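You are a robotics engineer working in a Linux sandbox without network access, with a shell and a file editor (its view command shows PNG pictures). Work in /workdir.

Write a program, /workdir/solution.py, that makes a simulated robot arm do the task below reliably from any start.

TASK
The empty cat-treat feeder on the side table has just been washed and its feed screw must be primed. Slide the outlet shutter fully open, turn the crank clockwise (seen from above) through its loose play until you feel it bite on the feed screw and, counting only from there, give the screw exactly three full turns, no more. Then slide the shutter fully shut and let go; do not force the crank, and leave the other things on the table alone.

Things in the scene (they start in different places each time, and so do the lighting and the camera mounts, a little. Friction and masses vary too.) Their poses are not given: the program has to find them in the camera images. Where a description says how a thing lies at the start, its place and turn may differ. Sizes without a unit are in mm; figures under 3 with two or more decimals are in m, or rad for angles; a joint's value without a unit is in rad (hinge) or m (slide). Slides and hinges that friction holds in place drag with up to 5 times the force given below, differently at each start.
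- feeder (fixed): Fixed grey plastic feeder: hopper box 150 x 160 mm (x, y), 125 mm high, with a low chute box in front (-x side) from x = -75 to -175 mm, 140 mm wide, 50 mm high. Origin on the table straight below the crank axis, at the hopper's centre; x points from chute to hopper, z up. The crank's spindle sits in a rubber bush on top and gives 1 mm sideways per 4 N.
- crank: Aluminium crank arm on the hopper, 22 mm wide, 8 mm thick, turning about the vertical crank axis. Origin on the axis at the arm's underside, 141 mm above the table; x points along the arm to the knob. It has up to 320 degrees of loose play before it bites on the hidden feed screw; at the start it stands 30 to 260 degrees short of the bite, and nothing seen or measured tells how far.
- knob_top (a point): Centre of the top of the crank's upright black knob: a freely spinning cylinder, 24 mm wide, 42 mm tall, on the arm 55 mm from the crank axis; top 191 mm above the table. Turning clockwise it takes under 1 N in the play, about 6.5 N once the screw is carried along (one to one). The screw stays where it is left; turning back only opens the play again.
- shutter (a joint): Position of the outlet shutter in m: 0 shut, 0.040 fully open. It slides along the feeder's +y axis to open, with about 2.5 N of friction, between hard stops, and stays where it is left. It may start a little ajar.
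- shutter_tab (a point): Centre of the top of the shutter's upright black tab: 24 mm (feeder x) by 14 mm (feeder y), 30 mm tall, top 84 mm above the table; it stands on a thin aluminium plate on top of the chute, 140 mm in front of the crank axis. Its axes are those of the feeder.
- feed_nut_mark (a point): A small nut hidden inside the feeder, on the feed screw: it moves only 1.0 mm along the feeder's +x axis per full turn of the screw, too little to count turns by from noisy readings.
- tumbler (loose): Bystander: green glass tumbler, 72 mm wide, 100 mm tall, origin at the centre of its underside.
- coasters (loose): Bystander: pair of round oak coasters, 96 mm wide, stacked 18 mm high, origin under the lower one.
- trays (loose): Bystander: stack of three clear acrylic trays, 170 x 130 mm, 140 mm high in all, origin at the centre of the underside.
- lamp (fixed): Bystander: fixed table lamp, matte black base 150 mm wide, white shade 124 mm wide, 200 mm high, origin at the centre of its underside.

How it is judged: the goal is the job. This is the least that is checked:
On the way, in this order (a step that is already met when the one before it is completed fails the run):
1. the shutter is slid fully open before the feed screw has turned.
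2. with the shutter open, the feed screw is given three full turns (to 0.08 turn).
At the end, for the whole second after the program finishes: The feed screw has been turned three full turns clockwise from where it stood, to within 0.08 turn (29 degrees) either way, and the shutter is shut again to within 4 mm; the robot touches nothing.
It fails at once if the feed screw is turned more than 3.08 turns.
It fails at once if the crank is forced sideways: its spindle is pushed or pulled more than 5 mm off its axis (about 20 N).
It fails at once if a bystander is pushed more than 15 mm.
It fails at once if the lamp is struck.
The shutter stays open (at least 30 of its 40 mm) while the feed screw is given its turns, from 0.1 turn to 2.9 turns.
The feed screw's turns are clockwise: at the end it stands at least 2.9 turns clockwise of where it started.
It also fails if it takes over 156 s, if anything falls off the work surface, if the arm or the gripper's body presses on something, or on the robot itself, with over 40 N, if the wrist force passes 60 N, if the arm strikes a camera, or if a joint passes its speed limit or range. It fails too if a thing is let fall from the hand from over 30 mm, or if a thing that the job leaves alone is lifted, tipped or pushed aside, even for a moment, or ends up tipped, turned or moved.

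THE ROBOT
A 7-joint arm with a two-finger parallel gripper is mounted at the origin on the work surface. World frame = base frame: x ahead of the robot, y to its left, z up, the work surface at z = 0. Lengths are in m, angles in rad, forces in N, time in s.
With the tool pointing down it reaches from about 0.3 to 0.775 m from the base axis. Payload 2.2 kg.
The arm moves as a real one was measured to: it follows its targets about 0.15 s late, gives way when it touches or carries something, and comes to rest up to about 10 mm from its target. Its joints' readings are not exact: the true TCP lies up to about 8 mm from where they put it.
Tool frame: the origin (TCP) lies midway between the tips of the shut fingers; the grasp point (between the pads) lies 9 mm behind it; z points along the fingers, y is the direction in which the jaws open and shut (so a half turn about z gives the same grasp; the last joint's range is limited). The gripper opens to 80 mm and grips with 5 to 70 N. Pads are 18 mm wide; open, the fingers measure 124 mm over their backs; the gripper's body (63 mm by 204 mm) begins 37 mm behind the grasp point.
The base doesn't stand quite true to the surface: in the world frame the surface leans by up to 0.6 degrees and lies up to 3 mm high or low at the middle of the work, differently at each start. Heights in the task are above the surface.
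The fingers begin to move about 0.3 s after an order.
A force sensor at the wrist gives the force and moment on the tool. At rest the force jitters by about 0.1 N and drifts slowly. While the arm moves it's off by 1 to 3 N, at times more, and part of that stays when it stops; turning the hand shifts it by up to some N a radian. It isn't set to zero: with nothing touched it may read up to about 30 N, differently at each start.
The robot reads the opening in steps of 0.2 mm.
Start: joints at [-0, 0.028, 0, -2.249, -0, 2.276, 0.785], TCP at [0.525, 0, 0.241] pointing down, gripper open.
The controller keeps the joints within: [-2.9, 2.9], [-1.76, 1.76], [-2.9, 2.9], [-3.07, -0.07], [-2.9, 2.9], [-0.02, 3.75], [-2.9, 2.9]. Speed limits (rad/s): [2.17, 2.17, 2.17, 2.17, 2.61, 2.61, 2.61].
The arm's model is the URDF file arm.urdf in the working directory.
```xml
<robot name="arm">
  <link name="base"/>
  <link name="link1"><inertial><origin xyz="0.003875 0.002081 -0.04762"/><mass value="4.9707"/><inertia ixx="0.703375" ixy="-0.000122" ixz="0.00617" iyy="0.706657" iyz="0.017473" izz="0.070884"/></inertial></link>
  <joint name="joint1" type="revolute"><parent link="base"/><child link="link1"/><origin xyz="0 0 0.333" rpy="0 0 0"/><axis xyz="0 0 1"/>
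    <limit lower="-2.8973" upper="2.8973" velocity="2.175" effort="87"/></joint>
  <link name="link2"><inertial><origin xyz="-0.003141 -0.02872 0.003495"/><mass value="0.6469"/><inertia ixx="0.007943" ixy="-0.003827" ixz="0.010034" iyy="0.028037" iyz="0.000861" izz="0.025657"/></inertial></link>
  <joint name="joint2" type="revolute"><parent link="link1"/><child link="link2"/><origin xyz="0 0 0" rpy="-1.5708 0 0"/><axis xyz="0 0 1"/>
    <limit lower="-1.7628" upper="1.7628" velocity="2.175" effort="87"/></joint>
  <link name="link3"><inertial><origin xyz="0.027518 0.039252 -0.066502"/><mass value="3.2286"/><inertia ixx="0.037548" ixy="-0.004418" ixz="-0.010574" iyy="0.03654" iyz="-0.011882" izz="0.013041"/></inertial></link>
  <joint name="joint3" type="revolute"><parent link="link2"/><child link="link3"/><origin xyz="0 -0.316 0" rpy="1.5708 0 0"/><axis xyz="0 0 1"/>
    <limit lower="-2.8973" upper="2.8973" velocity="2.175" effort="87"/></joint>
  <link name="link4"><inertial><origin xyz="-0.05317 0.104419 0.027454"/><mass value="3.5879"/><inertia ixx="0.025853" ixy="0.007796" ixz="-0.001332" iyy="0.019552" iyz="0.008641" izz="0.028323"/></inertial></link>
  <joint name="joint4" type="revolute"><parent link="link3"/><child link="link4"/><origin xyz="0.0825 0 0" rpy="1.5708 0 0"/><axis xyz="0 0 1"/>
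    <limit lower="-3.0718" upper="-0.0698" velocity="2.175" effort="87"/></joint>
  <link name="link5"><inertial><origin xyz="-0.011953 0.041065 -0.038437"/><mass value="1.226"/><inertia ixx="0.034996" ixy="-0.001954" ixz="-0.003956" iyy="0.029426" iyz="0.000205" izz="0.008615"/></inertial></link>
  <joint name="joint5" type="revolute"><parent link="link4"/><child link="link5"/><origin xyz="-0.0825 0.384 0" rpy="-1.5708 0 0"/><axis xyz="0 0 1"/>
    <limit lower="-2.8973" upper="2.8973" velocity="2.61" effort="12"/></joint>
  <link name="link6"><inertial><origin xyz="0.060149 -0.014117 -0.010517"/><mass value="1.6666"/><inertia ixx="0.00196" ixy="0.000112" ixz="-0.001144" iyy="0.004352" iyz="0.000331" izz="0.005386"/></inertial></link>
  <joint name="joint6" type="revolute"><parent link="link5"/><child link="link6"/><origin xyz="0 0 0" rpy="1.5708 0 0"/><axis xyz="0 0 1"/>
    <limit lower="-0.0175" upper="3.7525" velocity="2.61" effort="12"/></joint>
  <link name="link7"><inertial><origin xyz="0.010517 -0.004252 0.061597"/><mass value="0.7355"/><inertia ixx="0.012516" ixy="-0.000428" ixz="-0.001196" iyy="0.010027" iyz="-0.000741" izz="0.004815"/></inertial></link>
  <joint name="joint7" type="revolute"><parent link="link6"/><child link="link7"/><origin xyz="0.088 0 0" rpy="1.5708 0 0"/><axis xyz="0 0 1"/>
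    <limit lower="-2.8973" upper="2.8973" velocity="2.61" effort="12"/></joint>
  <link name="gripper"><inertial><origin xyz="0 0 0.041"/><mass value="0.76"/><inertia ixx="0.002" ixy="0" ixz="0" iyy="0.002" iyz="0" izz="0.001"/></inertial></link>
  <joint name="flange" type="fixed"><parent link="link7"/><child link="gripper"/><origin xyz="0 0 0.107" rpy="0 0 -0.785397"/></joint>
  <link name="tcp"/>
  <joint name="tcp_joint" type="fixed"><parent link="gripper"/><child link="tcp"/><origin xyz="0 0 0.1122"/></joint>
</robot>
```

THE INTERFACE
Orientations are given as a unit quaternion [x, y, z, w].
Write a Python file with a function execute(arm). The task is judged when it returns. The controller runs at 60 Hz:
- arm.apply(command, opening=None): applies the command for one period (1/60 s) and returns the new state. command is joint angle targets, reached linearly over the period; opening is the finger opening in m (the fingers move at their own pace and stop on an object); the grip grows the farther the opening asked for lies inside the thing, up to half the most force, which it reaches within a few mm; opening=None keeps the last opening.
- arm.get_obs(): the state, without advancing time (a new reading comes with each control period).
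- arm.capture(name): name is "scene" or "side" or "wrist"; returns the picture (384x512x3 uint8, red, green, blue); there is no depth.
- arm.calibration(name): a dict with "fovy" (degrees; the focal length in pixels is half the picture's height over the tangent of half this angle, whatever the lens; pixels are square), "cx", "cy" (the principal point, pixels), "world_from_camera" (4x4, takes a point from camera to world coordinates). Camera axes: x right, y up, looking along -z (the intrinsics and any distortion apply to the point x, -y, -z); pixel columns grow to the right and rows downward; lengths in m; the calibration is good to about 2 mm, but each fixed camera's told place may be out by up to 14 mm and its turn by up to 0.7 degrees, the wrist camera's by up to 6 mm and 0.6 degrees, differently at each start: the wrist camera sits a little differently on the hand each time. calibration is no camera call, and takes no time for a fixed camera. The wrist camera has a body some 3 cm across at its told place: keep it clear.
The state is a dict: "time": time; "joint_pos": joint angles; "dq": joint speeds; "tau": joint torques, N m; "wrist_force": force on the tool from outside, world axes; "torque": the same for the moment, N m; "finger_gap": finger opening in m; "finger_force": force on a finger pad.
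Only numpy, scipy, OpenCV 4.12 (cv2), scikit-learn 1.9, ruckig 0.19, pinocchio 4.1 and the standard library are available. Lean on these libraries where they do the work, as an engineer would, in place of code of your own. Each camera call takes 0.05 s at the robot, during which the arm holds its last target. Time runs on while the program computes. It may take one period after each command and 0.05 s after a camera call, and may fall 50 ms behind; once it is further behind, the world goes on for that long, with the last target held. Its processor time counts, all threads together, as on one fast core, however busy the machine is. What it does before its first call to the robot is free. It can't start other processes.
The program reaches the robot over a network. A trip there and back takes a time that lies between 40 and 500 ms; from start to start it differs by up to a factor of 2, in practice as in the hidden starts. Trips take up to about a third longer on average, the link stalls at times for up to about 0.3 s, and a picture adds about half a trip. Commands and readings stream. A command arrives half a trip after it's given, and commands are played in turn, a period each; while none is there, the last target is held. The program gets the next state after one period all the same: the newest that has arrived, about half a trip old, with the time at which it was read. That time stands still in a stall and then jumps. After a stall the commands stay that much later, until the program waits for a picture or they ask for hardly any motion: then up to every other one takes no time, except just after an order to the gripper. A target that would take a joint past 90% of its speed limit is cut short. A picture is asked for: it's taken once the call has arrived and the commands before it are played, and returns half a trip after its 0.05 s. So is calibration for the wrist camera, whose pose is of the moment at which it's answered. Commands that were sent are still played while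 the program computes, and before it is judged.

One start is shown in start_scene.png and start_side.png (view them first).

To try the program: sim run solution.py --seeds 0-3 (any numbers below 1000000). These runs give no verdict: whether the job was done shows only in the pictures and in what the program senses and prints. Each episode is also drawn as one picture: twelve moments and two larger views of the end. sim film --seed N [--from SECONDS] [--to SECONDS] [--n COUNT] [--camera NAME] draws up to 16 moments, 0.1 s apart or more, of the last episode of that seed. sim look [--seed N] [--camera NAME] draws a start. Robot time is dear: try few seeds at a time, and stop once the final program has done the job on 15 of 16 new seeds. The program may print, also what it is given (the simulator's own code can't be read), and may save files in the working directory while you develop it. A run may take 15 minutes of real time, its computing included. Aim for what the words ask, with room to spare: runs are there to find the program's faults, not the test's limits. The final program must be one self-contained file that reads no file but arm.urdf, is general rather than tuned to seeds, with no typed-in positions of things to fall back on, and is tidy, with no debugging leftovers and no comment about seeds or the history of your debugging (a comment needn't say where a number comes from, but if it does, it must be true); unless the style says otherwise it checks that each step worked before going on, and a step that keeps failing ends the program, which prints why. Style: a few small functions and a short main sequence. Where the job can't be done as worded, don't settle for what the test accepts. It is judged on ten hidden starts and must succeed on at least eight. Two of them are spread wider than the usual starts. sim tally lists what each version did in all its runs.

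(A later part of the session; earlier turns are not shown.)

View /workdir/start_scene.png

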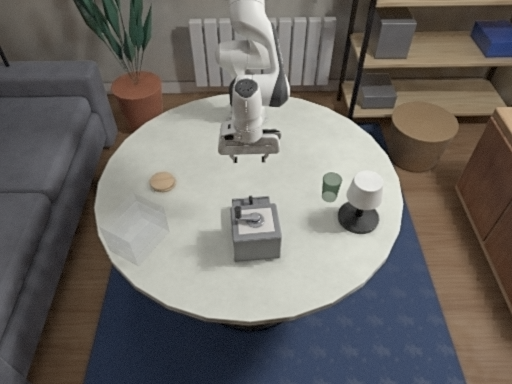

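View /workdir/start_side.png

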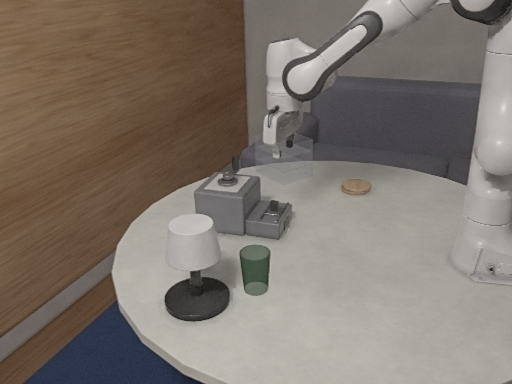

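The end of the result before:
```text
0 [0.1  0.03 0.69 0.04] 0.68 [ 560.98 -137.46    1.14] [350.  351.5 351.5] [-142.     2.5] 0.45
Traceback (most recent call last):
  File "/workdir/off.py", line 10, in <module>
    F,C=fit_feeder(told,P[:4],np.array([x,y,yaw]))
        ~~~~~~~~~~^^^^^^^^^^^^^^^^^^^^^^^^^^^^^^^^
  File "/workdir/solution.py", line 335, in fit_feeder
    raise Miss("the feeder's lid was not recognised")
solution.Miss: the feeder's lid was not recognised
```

```bash
cd /workdir; sed -i 's/^    F,C=fit_feeder/    print(c,x,y,np.degrees(yaw),[len(lid_edges(told,p,np.array([x,y,yaw]))[0]) for p in P[:4]])\n    F,C=fit_feeder/' off.py; python3 off.py 2>&1 | head -5
```

```text
[0.1  0.03 0.69 0.04] 0.5587735108774711 -0.1539332632031003 315.0 [79, 77, 80, 80]
0 [0.1  0.03 0.69 0.04] 0.68 [ 560.98 -137.46    1.14] [350.  351.5 351.5] [-142.     2.5] 0.52
[0.02 0.22 0.34 0.34] 0.6397410545971277 -0.027892156402627037 447.0 [57, 48, 57, 38]
Traceback (most recent call last):
  File "/workdir/off.py", line 11, in <module>
```

```bash
cd /workdir; python3 - <<'E'
s=open('solution.py').read()
a=s.index('def chute_contrast');b=s.index('def lid_edges')
s=s[:a]+'''def rail_contrast(camera, pictures, feeder):
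    """How clearly the shutter's two bright rails show on the chute, in the best picture."""
    shifts, xs, ys = np.meshgrid(np.linspace(-0.005, 0.005, 11), RAIL_XS, np.linspace(-0.055, 0.055, 20),
                                 indexing="ij")
    points = place(feeder, np.stack([xs + shifts, ys, np.full(xs.shape, RAIL_Z)], axis=-1))
    aside = 0.005 * feeder.rotation[:, 0]
    scores = []
    for picture in pictures:
        near, rail, far = (camera.shade(picture, points + k * aside) for k in (-1, 0, 1))
        scores.append(np.tanh((rail - np.maximum(near, far)) / 0.15).mean(axis=(1, 2)).max())
    return max(scores)


'''+s[b:]
s=s.replace("CHUTE_HALF, CHUTE_X, CHUTE_Z = (0.050, 0.070), -0.125, 0.050\n","RAIL_XS, RAIL_Z = (-0.164, -0.117), 0.057\n")
s=s.replace("The lid is the pale panel on the hopper, as measured in pictures.","The lid (the pale panel on the hopper) and the shutter's\n# rails were measured in pictures.")
a=s.index('    yaw = max(yaw + np.arange(4)');b=s.index('def tab_rotation')
s=s[:a]+'''    pictures = [overview]
    for turn in np.radians([0, 90, 180]):
        robot.travel(np.array([x, y, CLEAR_Z]), hand_down(np.arctan2(y, x) + turn))
        pictures.append(robot.picture())
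    return locate_feeder(told, pictures, x, y, yaw)


'''+s[b:]
s=s.replace('def find_tab','''def locate_feeder(told, pictures, x, y, yaw):
    """The feeder's pose and the calibrated camera, given a rough pose up to a quarter turn."""
    yaws = yaw + np.radians([-3, 0, 3, 87, 90, 93])
    *_, yaw = match_lid(told, pictures[1], (x, y), 0.035, 0.002, yaws)
    feeder, camera = fit_feeder(told, pictures, np.array([x, y, yaw]))
    choices = [feeder, feeder * upright(0, 0, np.pi)]
    scores = [rail_contrast(camera, pictures, choice) for choice in choices]
    if abs(scores[0] - scores[1]) < 0.15:
        raise Miss("the feeder's chute was not seen")
    return choices[np.argmax(scores)], camera


def find_tab''')
open('solution.py','w').write(s)
s=open('off.py').read()
s=s[:s.index('    c=np.array')]+'''    F,C=locate_feeder(told,P[:4],x,y,yaw+np.pi/2*k)
    print(k,np.array([[rail_contrast(C,[p],F*upright(0,0,a)) for p in P[:4]] for a in (0,np.pi)]).ravel(),F.translation*1e3,np.degrees([find_knob(C,p,F) for p in P[1:4]]),find_tab(C,P[4],F)*1e3 if k!=3 else 0,round(time.time()-t,2))
'''
open('off.py','w').write(s)
E
python3 off.py
```

```text
0 [ 0.45 -0.06  0.67  0.43 -0.08 -0.04 -0.08 -0.03] [ 560.98 -137.46    1.14] [350.  351.5 351.5] [-142.     2.5] 0.47
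1 [ 0.45 -0.14  0.69  0.37 -0.02 -0.01 -0.02 -0.01] [638.45 -12.51  -0.91] [323.5 324.  323. ] [-140.   -2.] 0.47
2 [ 0.6  -0.22  0.75  0.44 -0.11 -0.11 -0.1  -0.03] [606.61  43.71   3.08] [268.  265.  265.5] [-143.    2.] 0.47
3 [ 0.71  0.77  0.24  0.69 -0.02 -0.02 -0.   -0.02] [678.07  51.36   1.05] [66.5 86.5 86.5] 0 0.45
4 [ 0.32 -0.17  0.8   0.45 -0.14 -0.12 -0.15  0.09] [543.73 113.49   0.5 ] [171.5 170.5 170.5] [-143.    1.] 0.47
5 [ 0.49  0.03  0.7   0.43 -0.07 -0.05 -0.09 -0.02] [632.93 -88.45   9.76] [23.5 26.5 26.5] [-139.    -2.5] 0.45
```

```bash
cd /workdir; python3 - <<'E'
s=open('solution.py').read()
a=s.index('def find_knob');b=s.index('# ---------------------------------------------------------------- steps')
s=s[:a]+'''def find_knob(camera, pictures, feeder):
    """The crank's bearing in the world, from the dark top of its knob."""
    angles = np.radians(np.arange(0, 360, 0.5))
    normals = unit(np.linspace(0, TURN, 32, endpoint=False))
    tops = feeder.translation + KNOB_TOP * UP + CRANK_RADIUS * unit(angles)
    points = tops[:, None] + KNOB_RADIUS * normals
    scores = []
    for picture in pictures:
        # Where the knob's own side lies behind the rim there is little to see.
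        facing = ((camera.pose(picture).translation - points) * normals).sum(axis=-1) > 0
        for reach in (0.0015, 0.003, 0.006):
            contrast = camera.contrast(picture, points, normals, reach)
            scores.append(np.average(contrast, weights=np.where(facing, 0.25, 1), axis=1))
    scores = np.mean(scores, axis=0)
    if scores.max() < 0.3:
        raise Miss("the crank's knob was not seen")
    return angles[scores.argmax()]


'''+s[b:]
s=s.replace("return np.tanh(rise / 0.3).mean(axis=-1)","return np.tanh(rise / 0.3)").replace("How well an outline encloses something dark, from -1 to 1.","How much darker it is inside an outline than outside, from -1 to 1 at each point.")
s=s.replace("scores = sum(camera.contrast(picture, points, normals, reach) for reach in (0.001, 0.002, 0.004)) / 3","scores = np.mean([camera.contrast(picture, points, normals, reach) for reach in (0.001, 0.002, 0.004)],\n                     axis=(0, 2))")
s=s.replace('''    pictures = [overview]
    for turn in np.radians([0, 90, 180]):
        robot.travel(np.array([x, y, CLEAR_Z]), hand_down(np.arctan2(y, x) + turn))
        pictures.append(robot.picture())
    return locate_feeder(told, pictures, x, y, yaw)
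''','''    pictures = look_around(robot, np.array([x, y, CLEAR_Z]), [0, 90, 180])
    return locate_feeder(told, [overview, *pictures], x, y, yaw)
''')
s=s.replace('def survey','''def look_around(robot, point, degrees):
    """Pictures from one point, with the hand turned different ways."""
    pictures = []
    for turn in np.radians(degrees):
        robot.travel(point, hand_down(bearing(point) + turn))
        pictures.append(robot.picture())
    return pictures


def survey''')
s=s.replace('''    robot.travel(axis + CLEAR_Z * UP, hand_down(bearing(axis) + TURN / 4))
    angle = find_knob(camera, robot.picture(), feeder)
''','''    angle = find_knob(camera, look_around(robot, axis + CLEAR_Z * UP, [180, 90]), feeder)
''')
open('solution.py','w').write(s)
s=open('off.py').read().replace("find_knob(C,p,F) for p in P[1:4]","find_knob(C,p,F) for p in (P[1:2],P[2:3],P[3:4],P[2:4],P[1:3])")
open('off.py','w').write(s)
E
python3 off.py; cat solution.py tail.py > dev.py; sim run dev.py --seeds 3
```

```text
0 [ 0.45 -0.06  0.67  0.43 -0.08 -0.04 -0.08 -0.03] [ 560.98 -137.46    1.14] [350.  352.  352.  352.  351.5] [-142.     2.5] 0.49
1 [ 0.45 -0.14  0.69  0.37 -0.02 -0.01 -0.02 -0.01] [638.45 -12.51  -0.91] [324.  325.  324.5 324.5 324. ] [-140.   -2.] 0.49
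2 [ 0.6  -0.22  0.75  0.44 -0.11 -0.11 -0.1  -0.03] [606.61  43.71   3.08] [267.5 266.  264.5 265.  266.5] [-143.    2.] 0.49
3 [ 0.71  0.77  0.24  0.69 -0.02 -0.02 -0.   -0.02] [678.07  51.36   1.05] [ 66.   86.   86.5  86.  188. ] 0 0.48
4 [ 0.32 -0.17  0.8   0.45 -0.14 -0.12 -0.15  0.09] [543.73 113.49   0.5 ] [171.  170.  170.5 170.  170.5] [-143.    1.] 0.51
5 [ 0.49  0.03  0.7   0.43 -0.07 -0.05 -0.09 -0.02] [632.93 -88.45   9.76] [25.5 27.  27.  27.  26.5] [-139.    -2.5] 0.49
seed 3: ran (80.04 s, 0.27 s of it while the program computed)
  peaks (forces smoothed over 0.04 s; joint_speed as a share of its limit): {'wrist_N': 23.26, 'joint_speed': 0.6}
  printed:
      grip t=25.1 F [-0.8  2.6  0.6] err [-0.4  2.6  3.3] gap 13.9
    slide_shutter: the shutter is seen at 9 mm
      grip t=49.8 F [-1.3  2.3  2.3] err [-1.   3.   3.3] gap 13.9
    slide_shutter: the shutter is seen at 8 mm
      grip t=69.6 F [-1.4  2.3  1.7] err [-1.   2.7  3.3] gap 13.9
    slide_shutter: the shutter is seen at 8 mm
    stopped: slide_shutter failed 3 times
    log 0
seed 3 drawn, picture: /workdir/pics/film_9_3.png
1 run
```

```bash
cd /workdir; cat > an.py <<'E'
from solution import *
import pickle,sys
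np.set_printoptions(precision=1,suppress=True,linewidth=200)
L=pickle.load(open(f'd/r{sys.argv[1]}.pkl','rb'));S=L['s'];F=pin.SE3(L['fit'][0]);Fi=F.inverse()
print(F.translation*1e3,np.degrees(bearing(F.rotation[:,0])))
for n,i,j,p,r,z,tg in L['ev']:
    print(n,round(S[i-1,0],1),round(S[j-1,0],1),None if r is None else np.array(r)*(1e3 if n=='find_tab' else 57.3),(place(Fi,fk(S[j-1,8:15]).translation)-place(Fi,tg))*1e3)
    if n=='push_to_stop' and len(sys.argv)>2:
        for k in range(i-230,j+150,15): print('   ',k-i,place(Fi,fk(S[k,19:26]).translation)*1e3,place(Fi,fk(S[k,8:15]).translation)*1e3,(S[k,15:18]-z)@F.rotation,round(S[k,18]*1e3,1))
I=[p[0][...,::-1] for p in L['pics']];I+=[0*I[0]]*(-len(I)%4)
cv2.imwrite('pics/z.png',np.vstack([np.hstack(I[i:i+4]) for i in range(0,len(I),4)]))
E
python3 an.py 0 1 | head -110
```

View /workdir/pics/z.png

```text
[638.4 -12.7  -0.2] 177.22405206544835
fit_feeder 11.2 11.2 None [-2.  -0.7 -2.2]
find_tab 15.4 15.4 [-140.   -1.] [ 1.9  0.5 -3. ]
settle 16.8 21.3 None [-2.4  0.1  0.3]
grip 15.4 25.1 None [ 0.5 -2.6  3.3]
push_to_stop 25.1 32.1 None [ 0.3 29.6  3.5]
    -230 [140.    1.4 102.4] [137.6   1.1  98.3] [-0.1  0.  -0.1] 50.0
    -215 [140.    1.4 101.5] [137.6   1.1  98.3] [-0.1 -0.1 -0. ] 50.0
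    -200 [140.    1.4  97.1] [137.6   1.1  98.3] [0. 0. 0.] 50.0
    -185 [140.    1.4  89.4] [137.6   1.1  98.3] [ 0.1 -0.   0. ] 50.0
    -170 [140.    1.4  81. ] [137.8   1.1  97.7] [ 0.1 -0.1  0.5] 50.0
    -155 [140.    1.4  74.8] [140.    1.2  91.5] [-0.1  0.2  0.6] 50.0
    -140 [140.    1.4  72.5] [140.7   1.2  82.4] [-0.4 -0.5 -0.1] 50.0
    -125 [140.    1.4  72.4] [141.2   1.2  74.8] [-0.6  0.   0.1] 50.0
    -110 [140.    1.4  72.4] [141.    1.2  71.5] [-0.3 -0.2  0.2] 50.0
    -95 [140.    1.4  72.4] [140.7   1.2  71.2] [-0.3  0.   0. ] 50.0
    -80 [140.    1.4  72.4] [140.7   1.2  71.3] [-0.   0.1  0. ] 50.0
    -65 [140.    1.4  72.4] [140.7   1.2  71.3] [-0.3 -0.1  0.1] 50.0
    -50 [140.    1.4  72.4] [140.6   1.2  71.3] [-0.1 -0.1  0. ] 46.0
    -35 [140.    1.4  72.4] [140.7   1.2  71.3] [-0.2 -0.1  0.2] 22.7
    -20 [140.    1.4  72.4] [140.5  -1.6  71.3] [ 0.9 -2.5  0.8] 13.9
    -5 [140.    1.4  72.4] [140.5  -1.5  71.3] [ 0.9 -2.6  0.7] 13.9
    10 [140.   -0.8  72.4] [140.6  -1.6  71.3] [ 1.  -2.6  0.7] 13.9
    25 [140.   -3.8  72.4] [140.5  -1.6  71.3] [ 0.9 -2.6  0.7] 13.9
    40 [140.   -6.8  72.4] [140.5  -1.7  71.3] [ 1.  -0.8  0.8] 13.9
    55 [140.   -9.8  72.4] [140.5  -1.8  71.3] [0.8 1.7 0.6] 13.9
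    70 [140.  -12.8  72.4] [140.6  -1.9  71.3] [1.  4.1 0.8] 13.9
    85 [140.  -15.8  72.4] [140.5  -2.   71.3] [0.9 6.7 0.6] 13.9
    100 [140.  -18.8  72.4] [140.6  -2.1  71.3] [0.6 9.3 0.7] 13.9
    115 [140.  -21.8  72.4] [140.6  -2.3  71.3] [ 0.6 11.6  0.8] 13.9
    130 [140.  -24.8  72.4] [140.6  -3.4  71.4] [ 0.5 12.1 -0.3] 13.9
    145 [140.  -27.8  72.4] [140.5  -7.   71.4] [ 0.3 12.2 -0.3] 13.9
    160 [140.  -30.8  72.4] [140.6  -9.5  71.3] [ 0.2 12.6  0.4] 13.9
    175 [140.  -33.8  72.4] [140.5 -12.6  71.4] [ 0.4 12.2  0.1] 13.9
    190 [140.  -36.8  72.4] [140.5 -15.5  71.4] [ 0.2 12.3  0.5] 13.9
    205 [140.  -39.8  72.4] [140.5 -18.2  71.4] [ 0.1 11.6  0.6] 13.9
    220 [140.  -42.8  72.4] [140.5 -21.3  71.4] [ 0.3 11.9  1.1] 13.9
    235 [140.  -45.8  72.4] [140.5 -23.9  71.4] [-0.1 12.3  0.7] 13.9
    250 [140.  -48.8  72.4] [140.4 -27.   71.5] [ 0.5 12.1  1.1] 13.9
    265 [140.  -51.8  72.4] [140.4 -29.8  71.4] [ 0.4 12.2  0.9] 13.9
    280 [140.  -54.8  72.4] [140.4 -32.6  71.5] [ 0.3 11.7  0.9] 13.9
    295 [140.  -57.8  72.4] [140.4 -35.3  71.5] [ 0.4 12.1  1.3] 13.9
    310 [140.  -60.8  72.4] [140.4 -38.1  71.5] [ 0.9 12.5  1.2] 13.9
    325 [140.  -63.8  72.4] [140.4 -41.1  71.5] [ 0.8 12.2  0.8] 13.9
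    340 [140.  -66.8  72.4] [140.3 -42.1  71.5] [ 0.6 14.4  1.4] 13.9
    355 [140.  -69.8  72.4] [140.3 -42.2  71.5] [ 0.8 16.6  1.6] 13.9
    370 [140.  -71.8  72.4] [140.3 -42.3  71.5] [ 0.9 18.8  1.6] 13.9
    385 [140.  -71.8  72.4] [140.3 -42.4  71.5] [ 0.8 21.3  1.6] 13.9
    400 [140.  -71.8  72.4] [140.3 -42.6  71.5] [ 0.9 23.4  1.9] 13.9
    415 [140.  -71.8  72.4] [140.3 -42.6  71.5] [ 1.1 23.3  1.8] 13.9
    430 [140.  -71.8  72.4] [140.3 -42.6  71.5] [ 1.  23.3  1.8] 13.9
    445 [140.1 -69.8  72.4] [140.3 -42.6  71.5] [ 1.2 23.3  1.8] 13.9
    460 [140.4 -62.5  72.4] [140.3 -42.5  71.5] [ 1.  23.2  1.8] 13.9
    475 [140.8 -54.5  72.4] [140.3 -42.5  71.5] [ 1.2 22.4  1.8] 13.9
    490 [140.9 -51.4  72.4] [140.4 -42.1  71.4] [ 0.2 15.3  2.9] 13.9
    505 [140.9 -51.4  72.4] [140.4 -41.9  71.4] [0.3 9.9 3.8] 13.9
    520 [140.9 -51.4  72.4] [140.4 -41.8  71.4] [0.7 7.4 3.8] 13.9
    535 [140.9 -51.4  72.4] [140.4 -41.8  71.4] [0.6 7.5 3.8] 13.9
    550 [140.9 -51.4  72.4] [142.1 -48.3  70.8] [-0.  -0.6 -0.1] 31.9
    565 [140.9 -51.4  72.4] [142.1 -48.6  70.8] [-0.1 -0.1  0.1] 49.6
let_go 32.1 35.6 None [ -3.9   1.1 -46.5]
find_tab 38.3 38.3 [-143.    9.] [ -5.1   1.1 -36.4]
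find_tab 41.1 41.1 [-140.   38.] [ 1.9  1.6 -3. ]
settle 42.7 46.0 None [ 0.1 -0.5  0. ]
grip 41.1 49.8 None [ 1.2 -3.   3.3]
push_to_stop 49.8 52.2 None [ 1.2 14.1  3.3]
    -230 [140.6 -36.9 102.4] [140.1 -38.5  98. ] [-0. -0.  0.] 50.0
    -215 [140.6 -36.9 101.5] [140.1 -38.5  98. ] [-0.1  0.  -0.1] 50.0
    -200 [140.6 -36.9  97.1] [140.1 -38.5  98. ] [-0.1  0.1 -0.1] 50.0
    -185 [140.6 -36.9  89.4] [140.2 -38.5  97.9] [ 0.1 -0.1  0.3] 50.0
    -170 [140.6 -36.9  81. ] [141.2 -38.4  97.2] [-0.1  0.2  0.3] 50.0
    -155 [140.6 -36.9  74.8] [142.1 -38.3  91.7] [-0.6 -0.2  0.4] 50.0
    -140 [140.6 -36.9  72.5] [142.4 -37.9  82.2] [-0.1 -0.2 -0.4] 50.0
    -125 [140.6 -36.9  72.4] [142.1 -37.5  75.6] [-0.2  0.2  0.3] 50.0
    -110 [140.6 -36.9  72.4] [141.7 -37.6  71.5] [-0.1  0.2 -0.2] 50.0
    -95 [140.6 -36.9  72.4] [141.3 -37.7  71.2] [-0.   0.1  0.2] 50.0
    -80 [140.6 -36.9  72.4] [141.3 -37.7  71.2] [-0.1  0.1 -0. ] 50.0
    -65 [140.6 -36.9  72.4] [141.3 -37.7  71.3] [-0.   0.1  0.1] 50.0
    -50 [140.6 -36.9  72.4] [141.3 -37.7  71.2] [-0.1  0.1  0.2] 46.0
    -35 [140.6 -36.9  72.4] [141.3 -37.6  71.2] [-0.2  0.1  0.1] 21.8
    -20 [140.6 -36.9  72.4] [141.1 -40.9  71.3] [ 1.7 -2.6  2.3] 13.9
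    -5 [140.6 -36.9  72.4] [141.1 -41.   71.3] [ 1.4 -2.4  2.3] 13.9
    10 [140.6 -39.1  72.4] [141.1 -41.   71.3] [ 1.5 -2.3  2.2] 13.9
    25 [140.6 -42.1  72.4] [141.1 -41.   71.3] [ 1.4 -2.3  2.2] 13.9
    40 [140.6 -45.1  72.4] [141.1 -41.   71.3] [ 1.3 -1.6  2.2] 13.9
    55 [140.6 -48.1  72.4] [141.2 -41.1  71.3] [1.3 0.7 2.2] 13.9
    70 [140.6 -51.1  72.4] [141.2 -41.2  71.3] [1.  3.1 2.2] 13.9
    85 [140.6 -54.1  72.4] [141.2 -41.3  71.3] [0.7 5.7 1.9] 13.9
    100 [140.6 -54.7  72.4] [141.2 -41.5  71.3] [0.8 8.  1.7] 13.9
    115 [140.6 -54.7  72.4] [141.2 -41.6  71.3] [ 0.7 10.2  1.6] 13.9
    130 [140.6 -54.7  72.4] [141.2 -41.6  71.4] [ 0.8 10.8  1.4] 13.9
    145 [140.6 -54.7  72.4] [141.2 -41.6  71.3] [ 0.7 10.8  1.3] 13.9
    160 [140.6 -54.2  72.4] [141.2 -41.6  71.3] [ 0.6 11.   1.4] 13.9
    175 [141.  -49.3  72.4] [141.2 -41.7  71.3] [ 0.7 10.9  1.4] 13.9
    190 [141.2 -45.3  72.4] [141.2 -41.6  71.3] [ 0.6 10.8  1.3] 13.9
    205 [141.2 -45.2  72.4] [141.2 -41.4  71.3] [0.1 6.5 2. ] 13.9
    220 [141.2 -45.2  72.4] [141.3 -41.3  71.3] [-0.   3.5  2.2] 13.9
    235 [141.2 -45.2  72.4] [141.2 -41.3  71.3] [0.  3.5 2.2] 13.9
    250 [141.2 -45.2  72.4] [142.3 -41.5  70.6] [0.3 0.4 0. ] 29.5
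    265 [141.2 -45.2  72.4] [142.3 -41.5  70.6] [-0.1  0.2  0.3] 49.4
    280 [141.2 -45.2  77. ] [142.3 -41.5  70.6] [-0.   0.3  0.5] 50.0
let_go 52.2 55.4 None [ -3.4   1.9 -45.2]
find_tab 58.1 58.1 [-143.    8.] [ -4.5   2.  -36.5]
find_tab 60.9 60.9 [-140.   38.] [ 1.9  1.2 -3. ]
settle 62.5 65.8 None [ 0.1 -0.5  0. ]
grip 60.9 69.6 None [ 1.2 -2.7  3.3]
push_to_stop 69.6 72.0 None [ 1.2 14.4  3.3]
    -230 [140.6 -36.8 102.4] [140.1 -38.5  98. ] [0.  0.  0.1] 50.0
    -215 [140.6 -36.8 101.5] [140.1 -38.5  98. ] [ 0.  -0.   0.1] 50.0
    -200 [140.6 -36.8  97.1] [140.1 -38.4  98. ] [0.1 0.1 0. ] 50.0
Exception ignored on flushing sys.stdout:
BrokenPipeError: [Errno 32] Broken pipe
```

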